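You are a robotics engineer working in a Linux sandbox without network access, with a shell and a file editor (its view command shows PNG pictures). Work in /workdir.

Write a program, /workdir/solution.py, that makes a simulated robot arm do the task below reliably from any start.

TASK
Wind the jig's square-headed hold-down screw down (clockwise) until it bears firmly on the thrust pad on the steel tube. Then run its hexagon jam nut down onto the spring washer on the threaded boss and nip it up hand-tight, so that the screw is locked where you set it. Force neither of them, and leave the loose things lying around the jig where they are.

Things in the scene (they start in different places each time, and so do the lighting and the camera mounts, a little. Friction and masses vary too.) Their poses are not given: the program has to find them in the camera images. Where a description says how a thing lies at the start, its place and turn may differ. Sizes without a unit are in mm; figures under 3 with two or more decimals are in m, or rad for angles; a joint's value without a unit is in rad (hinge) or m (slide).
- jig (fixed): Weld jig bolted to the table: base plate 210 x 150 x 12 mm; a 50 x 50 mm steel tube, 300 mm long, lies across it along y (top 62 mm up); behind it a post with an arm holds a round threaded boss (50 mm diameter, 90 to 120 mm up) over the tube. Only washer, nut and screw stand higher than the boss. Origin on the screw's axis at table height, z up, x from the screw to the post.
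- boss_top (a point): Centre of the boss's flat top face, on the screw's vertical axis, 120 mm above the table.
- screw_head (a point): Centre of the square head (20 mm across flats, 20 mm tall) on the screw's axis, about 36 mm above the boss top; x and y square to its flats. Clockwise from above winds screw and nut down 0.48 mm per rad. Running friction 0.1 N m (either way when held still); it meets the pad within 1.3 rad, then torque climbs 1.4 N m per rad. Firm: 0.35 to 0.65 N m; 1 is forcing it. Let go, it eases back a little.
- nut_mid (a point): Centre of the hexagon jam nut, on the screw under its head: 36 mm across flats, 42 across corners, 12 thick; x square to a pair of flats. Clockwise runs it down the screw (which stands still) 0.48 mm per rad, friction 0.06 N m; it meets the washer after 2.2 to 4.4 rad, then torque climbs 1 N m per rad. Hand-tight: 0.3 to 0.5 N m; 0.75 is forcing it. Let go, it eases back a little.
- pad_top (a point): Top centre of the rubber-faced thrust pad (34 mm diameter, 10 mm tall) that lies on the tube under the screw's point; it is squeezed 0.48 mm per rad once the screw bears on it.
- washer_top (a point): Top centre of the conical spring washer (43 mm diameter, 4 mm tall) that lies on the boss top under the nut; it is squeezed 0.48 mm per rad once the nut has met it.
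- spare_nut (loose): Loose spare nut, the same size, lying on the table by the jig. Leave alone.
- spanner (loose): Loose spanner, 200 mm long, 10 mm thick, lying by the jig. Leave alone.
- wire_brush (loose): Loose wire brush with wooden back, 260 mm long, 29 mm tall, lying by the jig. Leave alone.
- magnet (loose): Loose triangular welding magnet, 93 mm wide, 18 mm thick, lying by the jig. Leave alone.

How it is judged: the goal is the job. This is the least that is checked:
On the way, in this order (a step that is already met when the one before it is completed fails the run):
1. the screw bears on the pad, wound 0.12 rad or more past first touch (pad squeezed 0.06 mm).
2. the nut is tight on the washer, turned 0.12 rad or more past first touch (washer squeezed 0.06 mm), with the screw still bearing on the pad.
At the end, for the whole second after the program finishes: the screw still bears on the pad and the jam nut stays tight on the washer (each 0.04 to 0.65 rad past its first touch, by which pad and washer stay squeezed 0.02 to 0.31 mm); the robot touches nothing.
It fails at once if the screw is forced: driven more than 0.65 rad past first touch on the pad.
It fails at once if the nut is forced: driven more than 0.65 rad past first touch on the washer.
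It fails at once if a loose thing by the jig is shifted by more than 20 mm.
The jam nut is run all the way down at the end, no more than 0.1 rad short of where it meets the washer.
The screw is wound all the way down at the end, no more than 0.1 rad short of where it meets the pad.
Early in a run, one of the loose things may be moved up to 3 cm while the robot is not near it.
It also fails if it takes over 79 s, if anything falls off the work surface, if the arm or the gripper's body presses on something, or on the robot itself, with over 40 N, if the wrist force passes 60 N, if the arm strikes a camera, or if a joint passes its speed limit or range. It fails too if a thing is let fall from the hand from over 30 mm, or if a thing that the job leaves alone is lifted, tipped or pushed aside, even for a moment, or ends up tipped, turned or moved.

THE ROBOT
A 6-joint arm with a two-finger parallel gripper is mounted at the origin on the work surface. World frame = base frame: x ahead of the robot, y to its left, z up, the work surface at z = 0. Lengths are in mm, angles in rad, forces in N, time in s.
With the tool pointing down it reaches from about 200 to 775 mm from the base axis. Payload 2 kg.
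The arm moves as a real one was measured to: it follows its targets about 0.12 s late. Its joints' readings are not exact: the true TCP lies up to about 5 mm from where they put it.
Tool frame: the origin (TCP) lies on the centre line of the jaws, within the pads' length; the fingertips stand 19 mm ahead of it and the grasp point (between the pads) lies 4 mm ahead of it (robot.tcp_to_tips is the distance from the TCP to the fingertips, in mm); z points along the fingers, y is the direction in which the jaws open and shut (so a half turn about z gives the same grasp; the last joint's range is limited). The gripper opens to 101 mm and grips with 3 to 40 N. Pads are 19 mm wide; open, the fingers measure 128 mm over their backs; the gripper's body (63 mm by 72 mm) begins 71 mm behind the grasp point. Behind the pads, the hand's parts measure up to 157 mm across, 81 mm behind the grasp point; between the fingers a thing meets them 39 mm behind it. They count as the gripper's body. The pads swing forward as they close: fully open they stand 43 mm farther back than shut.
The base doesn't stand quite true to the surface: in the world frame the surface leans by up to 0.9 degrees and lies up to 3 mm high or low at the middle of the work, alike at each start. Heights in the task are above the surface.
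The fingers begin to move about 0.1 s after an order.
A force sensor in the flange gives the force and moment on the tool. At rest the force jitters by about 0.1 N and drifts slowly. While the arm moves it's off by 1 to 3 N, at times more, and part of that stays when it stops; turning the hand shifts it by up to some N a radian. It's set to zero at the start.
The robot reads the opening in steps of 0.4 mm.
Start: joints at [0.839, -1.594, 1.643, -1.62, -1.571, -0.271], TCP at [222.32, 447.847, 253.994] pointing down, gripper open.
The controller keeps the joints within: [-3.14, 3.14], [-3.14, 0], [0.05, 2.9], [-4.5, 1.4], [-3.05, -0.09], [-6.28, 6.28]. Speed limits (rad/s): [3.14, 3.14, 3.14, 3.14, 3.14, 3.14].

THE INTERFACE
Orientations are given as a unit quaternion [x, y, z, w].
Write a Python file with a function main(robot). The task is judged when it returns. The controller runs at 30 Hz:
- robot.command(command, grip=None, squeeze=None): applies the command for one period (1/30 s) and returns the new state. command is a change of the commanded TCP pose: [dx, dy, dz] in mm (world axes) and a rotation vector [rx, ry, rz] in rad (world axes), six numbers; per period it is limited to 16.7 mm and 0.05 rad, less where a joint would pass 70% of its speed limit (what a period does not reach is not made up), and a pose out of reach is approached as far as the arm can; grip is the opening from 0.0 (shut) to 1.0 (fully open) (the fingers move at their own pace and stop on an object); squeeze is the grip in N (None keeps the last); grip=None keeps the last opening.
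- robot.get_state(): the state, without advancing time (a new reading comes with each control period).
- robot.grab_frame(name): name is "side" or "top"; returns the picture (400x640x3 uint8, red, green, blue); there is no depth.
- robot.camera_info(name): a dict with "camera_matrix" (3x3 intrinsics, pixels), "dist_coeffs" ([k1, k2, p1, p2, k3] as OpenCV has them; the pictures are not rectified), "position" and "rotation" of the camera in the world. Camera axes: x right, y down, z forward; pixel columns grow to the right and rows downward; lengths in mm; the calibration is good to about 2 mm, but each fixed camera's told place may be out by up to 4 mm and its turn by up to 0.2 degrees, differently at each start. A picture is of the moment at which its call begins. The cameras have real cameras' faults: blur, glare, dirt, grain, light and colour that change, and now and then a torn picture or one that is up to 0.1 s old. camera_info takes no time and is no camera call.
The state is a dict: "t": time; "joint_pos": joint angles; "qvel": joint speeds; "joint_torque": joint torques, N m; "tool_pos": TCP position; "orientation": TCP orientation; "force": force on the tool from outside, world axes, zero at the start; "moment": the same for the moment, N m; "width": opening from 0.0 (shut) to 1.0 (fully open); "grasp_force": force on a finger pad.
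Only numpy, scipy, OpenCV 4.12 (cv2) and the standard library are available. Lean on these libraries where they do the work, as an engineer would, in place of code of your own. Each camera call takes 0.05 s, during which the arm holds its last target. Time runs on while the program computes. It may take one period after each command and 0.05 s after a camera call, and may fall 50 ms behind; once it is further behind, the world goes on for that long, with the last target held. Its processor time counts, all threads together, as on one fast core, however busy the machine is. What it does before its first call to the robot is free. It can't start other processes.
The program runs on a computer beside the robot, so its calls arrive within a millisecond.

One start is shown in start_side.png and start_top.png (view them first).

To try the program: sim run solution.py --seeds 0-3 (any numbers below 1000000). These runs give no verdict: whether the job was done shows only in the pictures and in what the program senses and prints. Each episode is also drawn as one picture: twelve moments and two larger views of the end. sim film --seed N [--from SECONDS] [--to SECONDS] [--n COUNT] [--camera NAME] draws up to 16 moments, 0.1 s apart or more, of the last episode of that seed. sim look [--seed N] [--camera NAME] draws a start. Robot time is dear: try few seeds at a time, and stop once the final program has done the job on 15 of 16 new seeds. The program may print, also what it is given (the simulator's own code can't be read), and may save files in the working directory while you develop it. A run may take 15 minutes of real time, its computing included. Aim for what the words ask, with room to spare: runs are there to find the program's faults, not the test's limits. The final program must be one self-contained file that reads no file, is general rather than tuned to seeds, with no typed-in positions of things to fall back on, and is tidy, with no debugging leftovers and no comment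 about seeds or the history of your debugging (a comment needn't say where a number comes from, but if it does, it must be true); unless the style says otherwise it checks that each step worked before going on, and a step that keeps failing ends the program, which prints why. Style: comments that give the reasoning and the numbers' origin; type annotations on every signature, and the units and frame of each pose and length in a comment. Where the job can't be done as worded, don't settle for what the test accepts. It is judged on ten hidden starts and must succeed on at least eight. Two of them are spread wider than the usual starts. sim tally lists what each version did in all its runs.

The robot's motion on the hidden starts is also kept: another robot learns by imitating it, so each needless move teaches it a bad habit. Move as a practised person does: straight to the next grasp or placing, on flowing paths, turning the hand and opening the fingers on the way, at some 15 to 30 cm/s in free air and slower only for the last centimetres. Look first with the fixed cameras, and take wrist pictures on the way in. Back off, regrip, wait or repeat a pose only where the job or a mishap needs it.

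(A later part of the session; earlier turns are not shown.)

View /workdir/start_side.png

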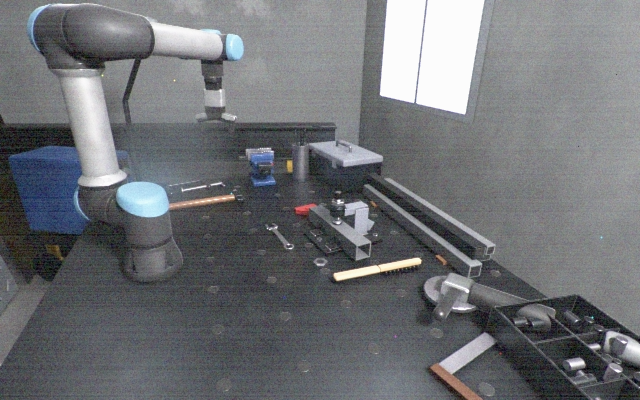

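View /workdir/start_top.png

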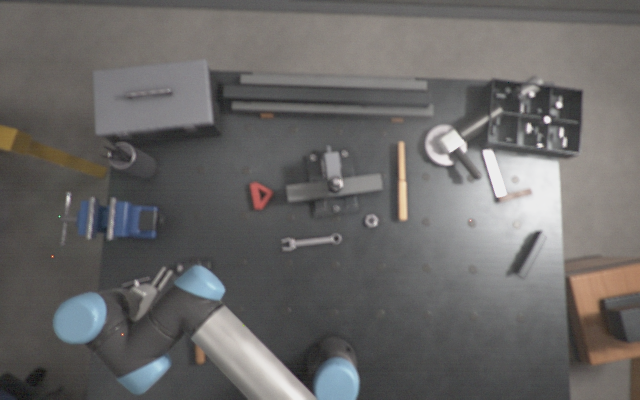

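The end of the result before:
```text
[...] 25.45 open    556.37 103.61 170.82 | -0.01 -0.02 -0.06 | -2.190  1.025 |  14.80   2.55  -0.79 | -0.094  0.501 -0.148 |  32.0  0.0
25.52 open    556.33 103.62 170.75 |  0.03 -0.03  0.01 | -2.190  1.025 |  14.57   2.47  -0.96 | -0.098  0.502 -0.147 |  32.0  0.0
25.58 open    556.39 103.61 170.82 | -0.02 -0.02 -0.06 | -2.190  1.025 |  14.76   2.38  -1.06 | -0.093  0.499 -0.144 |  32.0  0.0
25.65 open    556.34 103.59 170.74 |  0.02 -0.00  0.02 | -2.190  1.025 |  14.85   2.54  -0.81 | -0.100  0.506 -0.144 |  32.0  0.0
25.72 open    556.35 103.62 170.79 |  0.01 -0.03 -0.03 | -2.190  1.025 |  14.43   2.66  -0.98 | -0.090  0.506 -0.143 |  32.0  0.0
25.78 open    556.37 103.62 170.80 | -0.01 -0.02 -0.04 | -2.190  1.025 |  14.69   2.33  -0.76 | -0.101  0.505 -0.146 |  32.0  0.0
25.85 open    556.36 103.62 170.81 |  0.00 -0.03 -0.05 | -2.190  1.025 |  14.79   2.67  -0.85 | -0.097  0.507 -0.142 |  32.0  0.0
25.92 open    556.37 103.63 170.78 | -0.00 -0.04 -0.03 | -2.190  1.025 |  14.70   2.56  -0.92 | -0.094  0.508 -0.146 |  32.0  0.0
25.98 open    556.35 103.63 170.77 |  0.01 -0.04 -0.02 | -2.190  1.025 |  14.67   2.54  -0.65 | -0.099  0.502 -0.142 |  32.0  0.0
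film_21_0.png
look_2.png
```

```bash
cd /workdir; cp data/exp.pkl data/exp1.pkl; cat > an.py <<'E'
import pickle,sys,numpy as np
from scipy.spatial.transform import Rotation as R
np.set_printoptions(precision=4,suppress=True)
L=pickle.load(open('data/exp1.pkl','rb'))
def g(tags):
    l=[x for x in L if x['tag'] in tags];Rm=R.from_quat([x['orientation'] for x in l])
    return Rm.inv().apply([x['force'] for x in l]),Rm.inv().apply([x['moment'] for x in l]),np.array([x['joint_pos'][5] for x in l])
for tags in(['go'],['spin'],['go','spin','down']):
    F,M,q=g(tags);A=np.c_[F,np.ones(len(F))];c=np.linalg.lstsq(A,M,rcond=None)[0];print(tags,'\n',c.T,(M-A@c).std(0))
F,M,q=g(['spin']);A=np.c_[np.cos(q),np.sin(q),q*0+1];c=np.linalg.lstsq(A,F,rcond=None)[0];print(c.T,(F-A@c).std(0))
for t in('headtop','nuttop','boss'):
    F,M,q=g([t]);print(t,F[-4:].mean(0)-F[:4].mean(0),M[-4:].mean(0)-M[:4].mean(0))
F,M,q=g(['hold']);F2,M2,q=g(['open']);print(F[-5:].mean(0)-F2[-9:].mean(0),M[-5:].mean(0)-M2[-9:].mean(0))
E
python an.py; sim film --seed 0 --from 15 --to 33 --n 6 --camera side
```

View /workdir/pics/film_21_0.png

```text
['go'] 
 [[-0.0028 -0.0424 -0.0094 -0.0134]
 [ 0.0134 -0.0121 -0.0023 -0.0065]
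 [ 0.0035 -0.0008  0.0009 -0.0014]] [0.0341 0.0153 0.0045]
['spin'] 
 [[ 0.0011 -0.0345 -0.0064 -0.0118]
 [ 0.0347  0.0013 -0.0022 -0.0038]
 [ 0.0088  0.0029  0.0001  0.0007]] [0.0106 0.011  0.0044]
['go', 'spin', 'down'] 
 [[ 0.001  -0.0345 -0.0072 -0.0107]
 [ 0.0345  0.0013 -0.0021 -0.0025]
 [ 0.0088  0.0028  0.0001  0.0007]] [0.0191 0.0139 0.0047]
[[-1.6981  8.8624  8.8556]
 [ 8.8694  1.6149 -2.5615]
 [ 0.0748  0.0937  0.4633]] [0.432  0.4426 0.4324]
headtop [ -1.4808  -1.773  -10.1714] [ 0.5429 -0.4727  0.0059]
nuttop [ 0.5348 -0.5804 -0.205 ] [0.0177 0.0174 0.0046]
boss [ 0.4753  0.0367 -0.0193] [-0.0202  0.0024 -0.0007]
[-14.0382   1.8933  -0.8905] [-0.5258 -4.4734 -0.5549]
picture: /workdir/pics/part_0_0.png
```

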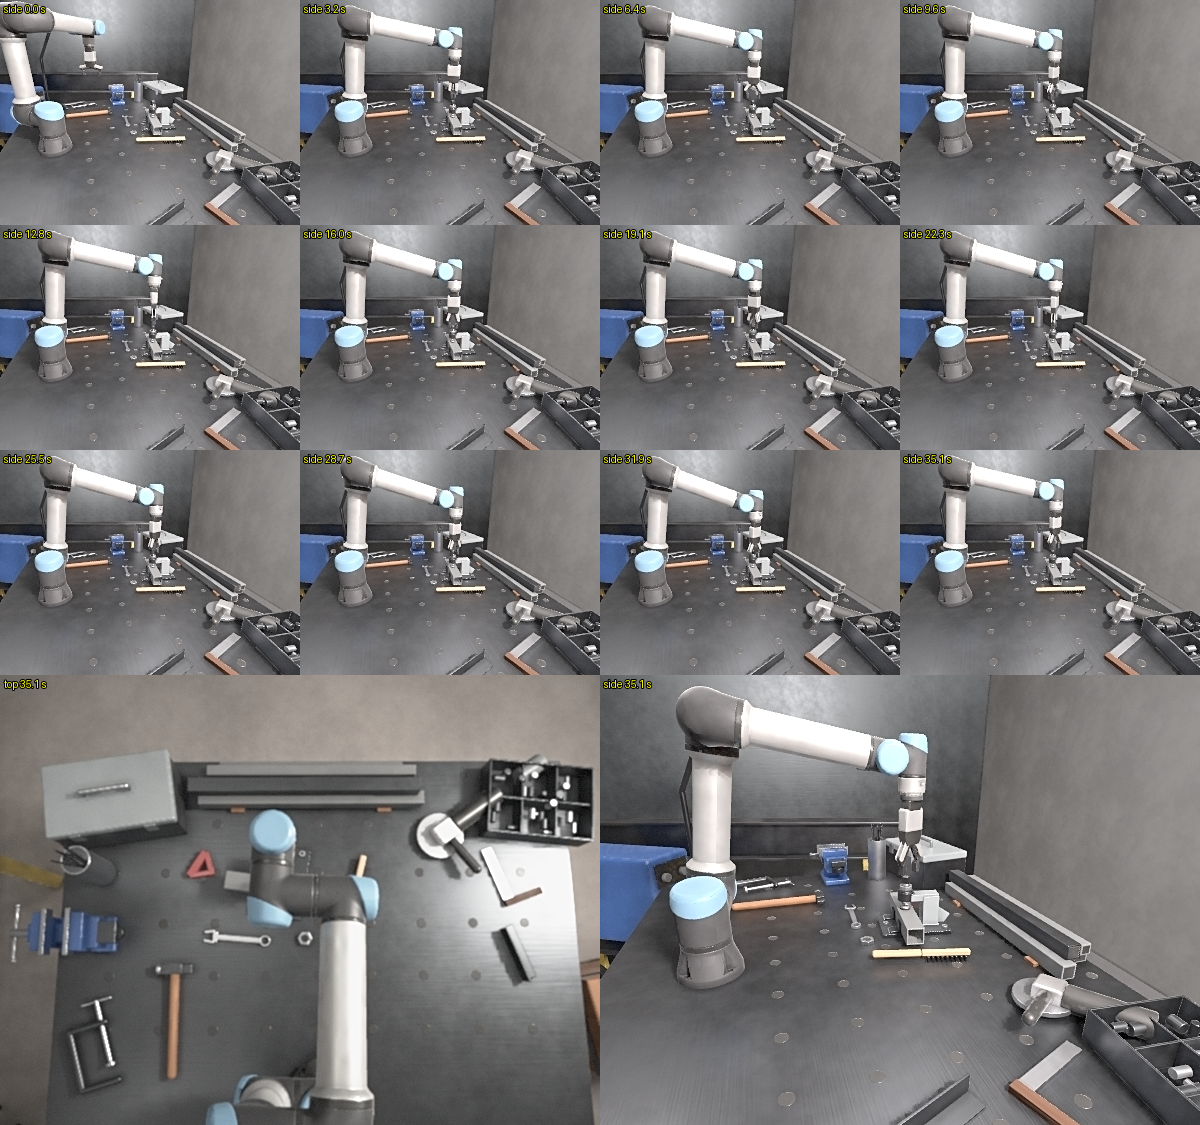

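```bash
cd /workdir; cat > solution.py <<'E'
"""Wind a weld jig's hold-down screw onto its pad, then lock it with the jam nut.

The fixed cameras (3 mm a pixel) place the screw's axis to some millimetres but
cannot show how the flats are turned, so the rest is done by feel.  The hand
grips from above, yields to the forces so that it follows the true axis, and
turns until the wrist reads the wanted torque.  Each part takes one grip and one
sweep of the wrist.

Units are mm, rad, N, N m and s.  Poses are in the world (base) frame unless a
comment says "jig frame" (origin on the screw's axis at table height, y along
the tube, z up) or "tool frame".  Yaw is about world +z: clockwise is negative.
"""
from dataclasses import dataclass
from typing import Any, Optional

import cv2
import numpy as np
from scipy.interpolate import BPoly
from scipy.ndimage import map_coordinates
from scipy.optimize import minimize
from scipy.spatial.transform import Rotation

DT = 1 / 30  # s, control period
UP = np.array([0.0, 0.0, 1.0])
TRIES = 3  # attempts at a step before giving up

# The jig, from the task's description (mm, jig frame).
TUBE_HALF_WIDTH, TUBE_HALF_LENGTH = 25.0, 150.0
TUBE_BOTTOM, TUBE_TOP = 12.0, 62.0
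HEAD_BOTTOM, HEAD_TOP = 146.0, 166.0
NUT_TOP = 137.0  # boss 120 + washer 4 + nut 12 + about 1 still to run
LEAD = 0.48  # mm of descent per rad

FULL_OPENING = 101.0  # mm
LIGHT_GRIP, FULL_GRIP = 5.0, 40.0  # N
WRIST_LIMIT = 6.2  # rad, just inside the last joint's range


@dataclass(frozen=True)
class Part:
    """A threaded part and how it is to be tightened."""

    name: str
    flats: float  # mm across flats
    corners: float  # mm across corners
    opening: float  # mm between the jaws as they come down round it
    torque: float  # N m, middle of the task's range
    stiffness: float  # N m per rad once it bears, from the task
    travel: float  # rad, the most the task says it runs before it bears
    speed: float  # rad/s; it can stop from this within the climb of the torque


# The head's opening clears 15 mm of camera and arm error each side.  By the
# nut's turn the axis has been felt, and 5 mm each side is ample.
SCREW = Part("screw", 20.0, 28.3, 58.0, 0.50, 1.4, 1.3, 0.8)
NUT = Part("nut", 36.0, 42.0, 52.0, 0.40, 1.0, 4.4, 1.2)


class StepFailed(Exception):
    """A step could not be done; the message says why."""


# ---------------------------------------------------------------- seeing

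class View:
    """A fixed camera's grey picture, to be sampled at world points."""

    def __init__(self, info: dict[str, Any], frames: list[np.ndarray]) -> None:
        self.info = info
        self.position = np.asarray(info["position"], float)  # mm, world
        self.axes = Rotation.from_quat(info["rotation"]).as_matrix()
        # The median over frames removes a torn picture and some of the grain.
        grey = np.median([cv2.cvtColor(f, cv2.COLOR_RGB2GRAY) for f in frames], axis=0)
        self.grey = cv2.GaussianBlur(grey.astype(np.float32), (0, 0), 0.7)

    def pixels(self, points: np.ndarray) -> np.ndarray:
        """Pixels (column, row) of N x 3 world points in mm."""
        local = (points - self.position) @ self.axes
        return cv2.projectPoints(local, np.zeros(3), np.zeros(3), self.info["camera_matrix"],
                                 self.info["dist_coeffs"])[0][:, 0]

    def brightness(self, pixels: np.ndarray) -> np.ndarray:
        """Grey levels at N x 2 fractional pixels (column, row)."""
        return map_coordinates(self.grey, pixels.T[::-1], order=1, mode="nearest")


def jig_to_world(pose: np.ndarray, points: np.ndarray) -> np.ndarray:
    """Jig-frame points (mm) in the world, for a jig pose (x mm, y mm, yaw rad)."""
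    return Rotation.from_rotvec(pose[2] * UP).apply(points) + [pose[0], pose[1], 0.0]


def search_tube(top: View) -> tuple[np.ndarray, float]:
    """Rough jig pose (x mm, y mm, yaw rad; world) and its score, 1 at best.

    The tube's top is a 50 x 300 mm bar, brighter than what lies round it.  Only
    the direction of the edges is scored, so the lighting hardly matters.  Yaw
    is found up to a half turn, which leaves the screw in the same place.
    """
    cell, border = 4.0, 40  # mm; cells that half a tube can span
    xs, ys = np.arange(40.0, 940.0, cell), np.arange(-660.0, 660.0, cell)  # the arm's reach ahead
    grid = np.stack(np.meshgrid(xs, ys, [TUBE_TOP], indexing="ij"), -1).reshape(-1, 3)
    plan = top.brightness(top.pixels(grid)).reshape(len(xs), len(ys))
    slope = np.stack(np.gradient(cv2.GaussianBlur(np.log(plan + 10), (0, 0), 0.8)), -1)
    slope /= np.linalg.norm(slope, axis=-1, keepdims=True) + 0.02  # grain stays weak

    # Outline points and inward normals (jig frame); the boss hides the middle.
    along = [s * y for s in (-1, 1) for y in range(40, 150, 20)]
    outline = [([(s * TUBE_HALF_WIDTH, y) for y in along], (-s, 0), 1 / 3) for s in (-1, 1)]
    outline += [([(x, s * TUBE_HALF_LENGTH) for x in (-15, -5, 5, 15)], (0, -s), 1 / 6)
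                for s in (-1, 1)]
    rows, cols = len(xs) - 2 * border, len(ys) - 2 * border
    best_pose, best_score = np.zeros(3), -1.0
    for yaw in np.radians(np.arange(-90, 90, 3)):
        turn = Rotation.from_rotvec(yaw * UP).as_matrix()[:2, :2]
        score = np.zeros((rows, cols), np.float32)
        for points, normal, weight in outline:
            edge = slope @ (turn @ normal * weight / len(points)).astype(np.float32)
            for i, j in np.rint(points @ turn.T / cell).astype(int) + border:
                score += edge[i:i + rows, j:j + cols]
        _, peak, _, (j, i) = cv2.minMaxLoc(score)
        if peak > best_score:
            best_pose, best_score = np.array([xs[i + border], ys[j + border], yaw]), peak
    return best_pose, best_score


def tube_outline(view: View, pose: np.ndarray, top_only: bool) -> tuple[np.ndarray, np.ndarray]:
    """Points on the tube's silhouette (mm, jig frame) and outward normals in the picture.

    An edge is on the silhouette when just one of its two faces is seen.
    """
    centre = np.array([0.0, 0.0, (TUBE_TOP + TUBE_BOTTOM) / 2])
    half = np.array([TUBE_HALF_WIDTH, TUBE_HALF_LENGTH, (TUBE_TOP - TUBE_BOTTOM) / 2])
    eye = Rotation.from_rotvec(-pose[2] * UP).apply(view.position - [pose[0], pose[1], 0]) - centre
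    middle = view.pixels(jig_to_world(pose, centre[None]))[0]
    points, normals = [], []
    for run, a, b in ((0, 1, 2), (1, 0, 2), (2, 0, 1)):
        for sa, sb in ((-1, -1), (-1, 1), (1, -1), (1, 1)):
            if (sa * eye[a] > half[a]) == (sb * eye[b] > half[b]):
                continue
            if top_only and (b, sb) != (2, 1):
                continue
            edge = np.zeros((24 if run == 1 else 10, 3))
            edge[:, run] = np.linspace(5 - half[run], half[run] - 5, len(edge))
            edge[:, a], edge[:, b] = sa * half[a], sb * half[b]
            if run == 1:
                edge = edge[np.abs(edge[:, 1]) > 35]  # clear of boss and post
            ends = view.pixels(jig_to_world(pose, edge[[0, -1]] + centre))
            dx, dy = (ends[1] - ends[0]) / np.linalg.norm(ends[1] - ends[0])
            normal = np.array([dy, -dx])
            points.append(edge + centre)
            normals.append(np.tile(normal * np.sign(normal @ (ends[0] - middle)), (len(edge), 1)))
    return np.vstack(points), np.vstack(normals)


def fit_tube(view: View, pose: np.ndarray, from_above: bool) -> np.ndarray:
    """The jig pose (x mm, y mm, yaw rad; world) near `pose` that best fits one picture.

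    From above the tube's walls may be light or dark, so only the edges of its
    top count.  From the side the yaw is seen poorly and is kept as given.
    """
    points, normals = tube_outline(view, pose, from_above)
    scale = np.diag([1.0, 1.0, 1 / TUBE_HALF_LENGTH])[:3 if from_above else 2]

    def cost(shift: np.ndarray) -> float:
        pixels = view.pixels(jig_to_world(pose + shift @ scale, points))
        step = view.brightness(pixels - normals) - view.brightness(pixels + normals)
        return -float(np.mean(np.arcsinh(step / 10)))  # no glint may outvote the rest

    # Start from the best of a coarse grid: the cameras disagree by up to 15 mm.
    span = [0.0] if from_above else np.arange(-15.0, 16.0, 3.0)
    start = min((np.array([x, y, 0.0])[:len(scale)] for x in span for y in span), key=cost)
    simplex = start + np.vstack([np.zeros(len(scale)), 2 * np.eye(len(scale))])
    fit = minimize(cost, start, method="Nelder-Mead",
                   options={"initial_simplex": simplex, "xatol": 0.1, "fatol": 1.0})
    return pose + fit.x @ scale


def fuse(views: list[View], poses: list[np.ndarray]) -> np.ndarray:
    """The axis (x, y in mm, world) nearest to every camera's line of sight to the tube."""
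    normal, right = np.outer(UP, UP), TUBE_TOP * UP  # the height is known about as well
    for view, pose in zip(views, poses):
        point = np.array([pose[0], pose[1], TUBE_TOP])
        ray = (point - view.position) / np.linalg.norm(point - view.position)
        across = np.eye(3) - np.outer(ray, ray)
        normal, right = normal + across, right + across @ point
    return np.linalg.solve(normal, right)[:2]


def find_screw(robot: Any) -> np.ndarray:
    """The screw's axis (x, y in mm, world) as the two fixed cameras see it."""
    for _ in range(TRIES):
        top, side = (View(robot.camera_info(name), [robot.grab_frame(name) for _ in range(3)])
                     for name in ("top", "side"))
        rough, score = search_tube(top)
        if score < 0.6:  # measured: the tube scores over 0.7, other things under 0.6
            continue
        above = fit_tube(top, rough, from_above=True)
        beside = fit_tube(side, above, from_above=False)
        if np.linalg.norm(beside[:2] - above[:2]) > 22:  # beyond the cameras' stated errors
            return above[:2]
        return fuse([top, side], [above, beside])
    raise StepFailed(f"the jig's tube is not in the top picture (best score {score:.2f})")


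# ---------------------------------------------------------------- moving and feeling

def pad_setback(opening: float) -> float:
    """How far (mm) the fingertips stand behind their shut position at an opening (mm).

    The pads ride on an arc.  This one (55 mm radius) gives the stated 43 mm when
    fully open and matched touches on the jig at 0, 32 and 46 mm.
    """
    radius, offset = 55.0, 3.2
    return float(np.sqrt(radius**2 - offset**2) - np.sqrt(radius**2 - (offset + opening / 2)**2))


class Hand:
    """The downward-pointing hand: its commanded pose and what it feels.

    The force reading was measured to wander by 15 N as the hand turns, but the
    moment wanders with it just as if that false force acted at one point close
    to the flange.  Moments taken about that point are therefore free of it, and
    give both the torque and, over the tool's length, the true sideways force.
    """

    FALSE_FORCE_AT = np.array([0.003, -0.009, 0.0345])  # m from the sensor, tool frame; measured
    PAD_LEVER = 0.275  # m from that point to the pads; measured

    def __init__(self, robot: Any) -> None:
        self.robot = robot
        self.state = robot.get_state()
        self.target = np.array(self.state["tool_pos"], float)  # mm, commanded TCP
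        self.start_turn = Rotation.from_quat(self.state["orientation"])
        self.yaw = 0.0  # rad, commanded turn since the start
        self.recent: list[np.ndarray] = []
        self.zero = np.zeros(4)
        self.step()

    def step(self, move: Any = (0.0, 0.0, 0.0), turn: float = 0.0,
             opening: Optional[float] = None, squeeze: Optional[float] = None) -> None:
        """One period: move (mm, world), turn (rad of yaw), opening (mm), squeeze (N)."""
        grip = None if opening is None else opening / FULL_OPENING
        self.state = self.robot.command([*move, 0.0, 0.0, turn], grip, squeeze)
        self.target = self.target + move
        self.yaw += turn
        force = self.state["force"]
        moment = self.state["moment"] - np.cross(self.orientation.apply(self.FALSE_FORCE_AT), force)
        reading = [-moment[1] / self.PAD_LEVER, moment[0] / self.PAD_LEVER, force[2], moment[2]]
        self.recent = self.recent[-5:] + [np.array(reading)]

    def tare(self) -> None:
        """Take the last few readings, made while touching nothing, as zero."""
        self.zero = np.mean(self.recent, axis=0)

    @property
    def orientation(self) -> Rotation:
        return Rotation.from_quat(self.state["orientation"])

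    @property
    def force(self) -> np.ndarray:
        """Contact force on the pads (N, world)."""
        return (self.recent[-1] - self.zero)[:3]

    @property
    def torque(self) -> float:
        """Torque (N m) resisting a clockwise turn, over the last two periods."""
        return float(np.mean(self.recent[-2:], axis=0)[3] - self.zero[3])

    @property
    def opening(self) -> float:
        """Gap between the pads (mm)."""
        return self.state["width"] * FULL_OPENING

    @property
    def wrist(self) -> float:
        """The last joint's angle (rad); it grows as the hand turns clockwise."""
        return self.state["joint_pos"][5]

    @property
    def yaw_lag(self) -> float:
        """Clockwise turn (rad) that is commanded but not yet made."""
        commanded = Rotation.from_rotvec(self.yaw * UP) * self.start_turn
        return float((self.orientation * commanded.inv()).as_rotvec()[2])

    def tcp_height(self, tips: float, opening: float) -> float:
        """TCP height (mm) that puts the fingertips at height `tips` (mm) at an opening (mm)."""
        return tips + self.robot.tcp_to_tips - pad_setback(opening)

    def give(self) -> np.ndarray:
        """This period's move (mm, world) that yields to the contact force.

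        Arm and fingers were measured at some 6 N/mm sideways, so the gain settles
        in about 0.2 s, as fast as the arm's 0.12 s delay allows.  Vertically they
        are stiffer and the reading is noisier.
        """
        return np.clip(self.force * [0.025, 0.025, 0.006], -0.7, 0.7)

    def glide(self, waypoints: list[np.ndarray], speed: float, turn: float = 0.0,
              opening: Optional[float] = None, guard: float = 12.0) -> bool:
        """Follow the Bezier curve from here through control points (mm, world).

        Peak speed is `speed` (mm/s); the turn (rad of yaw) is made on the way.
        Stops and returns False if the hand meets more than `guard` N.
        """
        curve = BPoly(np.array([self.target, *waypoints])[:, None], [0, 1])
        path = curve(np.linspace(0, 1, 200))
        length = np.r_[0, np.cumsum(np.linalg.norm(np.diff(path, axis=0), axis=1))]
        # The smoothstep's peak is 1.5 times its mean; 1.3 rad/s is within the controller's limit.
        duration = max(1.5 * length[-1] / speed, 1.5 * abs(turn) / 1.3, 0.4)
        phase = np.linspace(0, 1, int(duration / DT) + 2)[1:]
        yaw = self.yaw
        for done in phase**2 * (3 - 2 * phase):
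            point = curve(np.interp(done * length[-1], length, np.linspace(0, 1, 200)))
            self.step(point - self.target, yaw + done * turn - self.yaw, opening)
            if np.linalg.norm(self.force) > guard:
                return False
        return True

    def open_to(self, opening: float, enough: float) -> None:
        """Open towards `opening` (mm), returning once the gap is `enough` (mm)."""
        for _ in range(45):
            self.step(opening=opening)
            if self.opening >= enough:
                return
        raise StepFailed("the fingers do not open")


class Axis:
    """The screw's axis (x, y in mm, world, as the arm reckons), refined by feel.

    Head and nut are symmetric, so the jaws' mid-plane passes through the axis
    whenever they hold one without side force.  Planes at different yaws cross
    on it; the cameras' estimate fills in until the hand has turned.
    """

    def __init__(self, seen: np.ndarray) -> None:
        self.normal = 0.05 * np.eye(2)
        self.right = 0.05 * seen

    def feel(self, hand: Hand) -> None:
        jaw = hand.orientation.apply([0.0, 1.0, 0.0])[:2]
        self.normal += np.outer(jaw, jaw)
        self.right += jaw * (jaw @ hand.state["tool_pos"][:2])

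    def at(self, height: float) -> np.ndarray:
        """The point of the axis (mm, world) at a height (mm)."""
        return np.append(np.linalg.solve(self.normal, self.right), height)


# ---------------------------------------------------------------- the job

def reach_head(hand: Hand, axis: Axis) -> None:
    """Swing across and down in one curve until the open jaws stand round the head."""
    # Tips just above the head's underside: 12 mm over the nut, more than the height errors.
    goal = axis.at(hand.tcp_height(HEAD_BOTTOM + 3, SCREW.flats))
    above = axis.at(hand.target[2])
    # Arrive with the wrist wound back to -2.3 rad: screw (1.6) and nut (4.8) then
    # fit its range with 2 rad left for slip.  Swinging the base moves it too.
    swing = np.arctan2(goal[1], goal[0]) - np.arctan2(hand.target[1], hand.target[0])
    turn = hand.wrist + swing + 2.3
    if not hand.glide([above, above, above, above, goal], 290.0, turn, SCREW.opening):
        raise StepFailed("the hand met something on its way to the screw's head")


def grip(hand: Hand, part: Part) -> bool:
    """Close on a part, letting it pull the hand to centre; True if it is held."""
    hand.tare()
    held = 0
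    # Lightly first: off centre, one finger lands early and pushes with the whole grip.
    for _ in range(90):
        hand.step(hand.give(), opening=0.0, squeeze=LIGHT_GRIP)
        closed = hand.state["grasp_force"] > 2 and hand.opening < part.corners + 1.5
        held = held + 1 if closed and np.linalg.norm(hand.force[:2]) < 2.5 else 0
        if held >= 3 or hand.opening < part.flats - 4:
            break
    if held < 3:
        return False
    for squeeze in np.linspace(LIGHT_GRIP, FULL_GRIP, 8):
        hand.step(hand.give(), squeeze=squeeze)
    return holds(hand, part)


def holds(hand: Hand, part: Part) -> bool:
    """Whether the gap fits the part, allowing for the give of pads and fingers."""
    return part.flats - 4 < hand.opening < part.corners + 1.5


def wind(hand: Hand, part: Part, axis: Axis) -> bool:
    """Turn the held part clockwise to its torque; False if grip or travel runs out first.

    The pads bite well enough to drive a part by its corners.  If they do slip,
    they settle on the next flats and the torque builds again.
    """
    start, speed, steady = hand.yaw, 0.0, 0
    # Beyond the free travel: the climb of the torque and a slip over one corner.
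    while start - hand.yaw < part.travel + 2.2 and hand.wrist < WRIST_LIMIT - 0.2:
        # Slow with the turn still needed, less what the lagging arm has yet to make.
        needed = (part.torque - hand.torque) / part.stiffness - hand.yaw_lag
        speed = float(np.clip(6.0 * needed, 0.0, min(part.speed, speed + 4.0 * DT)))
        hand.step(hand.give() - LEAD * speed * DT * UP, -speed * DT)
        side_force = np.linalg.norm(hand.force[:2])
        if not holds(hand, part) or side_force > 30:
            return False
        if side_force < 4:
            axis.feel(hand)
        steady = steady + 1 if hand.torque > part.torque - 0.03 and side_force < 3 else 0
        if steady >= 4:
            print(f"{part.name}: {hand.torque:.2f} N m after {start - hand.yaw:.2f} rad")
            return True
    return False


def tighten(hand: Hand, part: Part, axis: Axis) -> None:
    """Grip and wind a part that the open jaws stand round, regripping after a mishap."""
    for _ in range(TRIES):
        height, yaw = hand.target[2], hand.yaw
        if grip(hand, part) and wind(hand, part, axis):
            return
        print(f"{part.name}: no good hold (gap {hand.opening:.1f} mm), gripping again")
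        hand.open_to(part.opening, part.opening - 2)
        hand.glide([axis.at(height)], 40.0, yaw - hand.yaw, guard=25.0)
    raise StepFailed(f"the {part.name} could not be tightened in {TRIES} grips")


def reach_nut(hand: Hand, axis: Axis) -> None:
    """Slide down from the head until the open jaws stand round the nut.

    The nut is 12 mm thick with a wider washer below it, and heights may be 8 mm
    out.  So the jaws first stay narrower than the nut and find its top on the
    way; spreading them then lifts the tips off it without backing up.
    """
    gap = min(hand.opening + 9, NUT.flats - 3)
    hand.open_to(gap, gap - 1)
    for _ in range(4):
        hand.step(np.clip(axis.at(hand.target[2]) - hand.target, -1.0, 1.0))
    hand.tare()
    lowest = hand.tcp_height(NUT_TOP - 10, gap)
    while hand.force[2] < 3.0:
        if hand.target[2] < lowest:
            raise StepFailed("the nut's top was not found under the head")
        hand.step(np.clip(axis.at(hand.target[2]) - hand.target, -1.0, 1.0) - 12.0 * DT * UP)
    top = hand.state["tool_pos"][2] - hand.tcp_height(0.0, hand.opening)  # mm, as the arm reckons
    hand.open_to(NUT.opening, NUT.corners + 2)
    # Tips 9 mm down the nut's side: 3 mm clear of the washer when it is home.
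    if not hand.glide([axis.at(hand.tcp_height(top - 9, NUT.flats))], 40.0):
        raise StepFailed("the jaws did not pass down round the nut")


def withdraw(hand: Hand) -> None:
    """Let go and rise until the fingertips are well clear of the head."""
    opening = max(NUT.opening, hand.opening + 10)
    hand.open_to(min(opening, FULL_OPENING), min(opening - 6, FULL_OPENING - 1))
    clear = max(hand.tcp_height(HEAD_TOP + 40, 0.0), hand.target[2] + 10)
    hand.glide([np.append(hand.target[:2], clear)], 200.0, guard=30.0)
    for _ in range(4):  # the arm follows 0.12 s late
        hand.step()


def main(robot: Any) -> None:
    try:
        axis = Axis(find_screw(robot))
    except StepFailed as failure:
        print(f"Stopped: {failure}")
        return
    hand = Hand(robot)
    try:
        reach_head(hand, axis)
        tighten(hand, SCREW, axis)
        reach_nut(hand, axis)
        tighten(hand, NUT, axis)
        print("The screw is firm and its jam nut is hand-tight.")
    except StepFailed as failure:
        print(f"Stopped: {failure}")
    withdraw(hand)
E
cat > tv.py <<'E'
import glob,pickle,time,numpy as np
from solution import *
np.set_printoptions(precision=2,suppress=True)
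D=[]
for f in sorted(glob.glob('data/s0*')):
    d=pickle.load(open(f,'rb'));t=time.process_time()
    top,side=(View(d[n][0],d[n][1][:3]) for n in('top','side'))
    r,s=search_tube(top);t1=time.process_time();a=fit_tube(top,r,True);b=fit_tube(side,a,False);c=fuse([top,side],[a,b]);t2=time.process_time()
    top2,side2=(View(d[n][0],d[n][1][-2:]) for n in('top','side'));a2=fit_tube(top2,r,True);b2=fit_tube(side2,a2,False)
    print(f,'%.2f'%s,a,(a-r)[:2],(b-a)[:2],c-a[:2],'rep',(a2-a)[:2],(b2-b)[:2],'%.2f %.2f'%(t1-t,t2-t1));D.append(b-a)
print(np.mean(D,0),np.std(D,0))
E
python tv.py
```

```text
data/s000.pkl 0.76 [553.22 116.12  -0.14] [1.22 0.12] [-3.85 -1.8 ] [-1.49  0.27] rep [0.08 0.  ] [0.16 0.58] 0.06 0.01
data/s001.pkl 0.83 [539.51  55.86   0.45] [ 3.51 -0.14] [ 2.43 -7.97] [ 2.4  -1.37] rep [1.58 0.89] [ 2.42 -1.24] 0.06 0.01
data/s002.pkl 0.88 [555.63  10.44  -0.41] [-0.37 -1.56] [-1.4  11.27] [-2.51  1.95] rep [0.46 0.22] [-0.23 -0.2 ] 0.05 0.01
data/s003.pkl 0.85 [540.58 -47.7    0.09] [0.58 0.3 ] [0.32 3.98] [-0.54  0.63] rep [-0.37 -0.05] [0.1  0.35] 0.05 0.01
data/s004.pkl 0.88 [600.93   2.23  -0.42] [ 0.93 -1.77] [3.33 6.29] [0.36 0.51] rep [ 0.03 -0.07] [ 0.04 -0.13] 0.05 0.01
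data/s005.pkl 0.86 [568.58 -30.86   0.19] [4.58 1.14] [3.26 9.3 ] [-0.24  1.13] rep [-0.1 -0. ] [ 0.01 -0.02] 0.05 0.01
data/s006.pkl 0.86 [633.74  40.73  -0.12] [1.74 0.73] [ 4.31 10.31] [-0.1   0.87] rep [ 0.04 -0.6 ] [-0.65 -0.85] 0.05 0.01
data/s007.pkl 0.86 [551.94  89.99   0.27] [-0.06  1.99] [2.9  9.79] [-0.3   0.82] rep [-0.03  0.05] [-0.15 -0.2 ] 0.05 0.01
data/s008.pkl 0.89 [500.73   5.34  -0.41] [ 0.73 -2.66] [1.32 4.86] [-0.04  0.57] rep [0.06 0.06] [-0.26 -0.31] 0.06 0.01
data/s009.pkl 0.85 [507.31 -18.41   0.07] [3.31 1.59] [-8.41  5.23] [-4.65  1.74] rep [0.36 0.21] [-0.14  0.14] 0.05 0.01
data/s010.pkl 0.81 [448.1  -79.48   0.18] [0.1  0.52] [ 3.34 13.83] [-0.04  2.02] rep [ 0.42 -0.05] [-0.06  0.1 ] 0.05 0.01
data/s011.pkl 0.76 [545.38  20.21  -0.23] [1.38 0.21] [ 9.54 12.67] [2.33 0.66] rep [ 0.45 -0.43] [-0.34  0.37] 0.05 0.01
data/s012.pkl 0.88 [479.82  74.95  -0.32] [ 3.82 -1.05] [-6.11  5.19] [-3.54  1.32] rep [-0.12 -0.06] [-0.03  0.34] 0.05 0.01
data/s013.pkl 0.84 [520.33 113.25   0.21] [0.33 1.25] [-1.64  3.98] [-1.33  0.66] rep [1.35 0.45] [0.5 0.1] 0.05 0.01
data/s014.pkl 0.86 [ 469.67 -101.66    0.2 ] [ 1.67 -1.66] [-0.03  2.28] [-0.32  0.41] rep [-0.09  0.34] [-0.11 -0.05] 0.05 0.01
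data/s015.pkl 0.86 [535.78 102.76  -0.46] [-0.22 -1.24] [-2.59  0.11] [-1.21  0.32] rep [0.02 0.13] [-0.08  0.05] 0.05 0.01
data/s016.pkl 0.85 [589.11   9.28  -0.16] [1.11 1.28] [2.18 8.41] [-0.49  0.89] rep [ 0.   -0.23] [0.01 0.03] 0.05 0.01
data/s017.pkl 0.86 [583.02  32.42  -0.34] [3.02 0.42] [5.73 3.37] [ 1.96 -0.32] rep [0.05 0.02] [0.08 0.16] 0.05 0.01
data/s018.pkl 0.85 [459.99 129.76  -0.41] [-0.01 -2.24] [-2.31  7.47] [-1.99  1.  ] rep [0.17 0.28] [0.04 0.1 ] 0.06 0.01
data/s019.pkl 0.84 [630.42  53.86  -0.07] [2.42 1.86] [3.56 6.3 ] [0.37 0.41] rep [ 0.01 -0.02] [-0.29 -0.24] 0.05 0.01
[0.79 5.74 0.  ] [4.1  5.03 0.  ]
```

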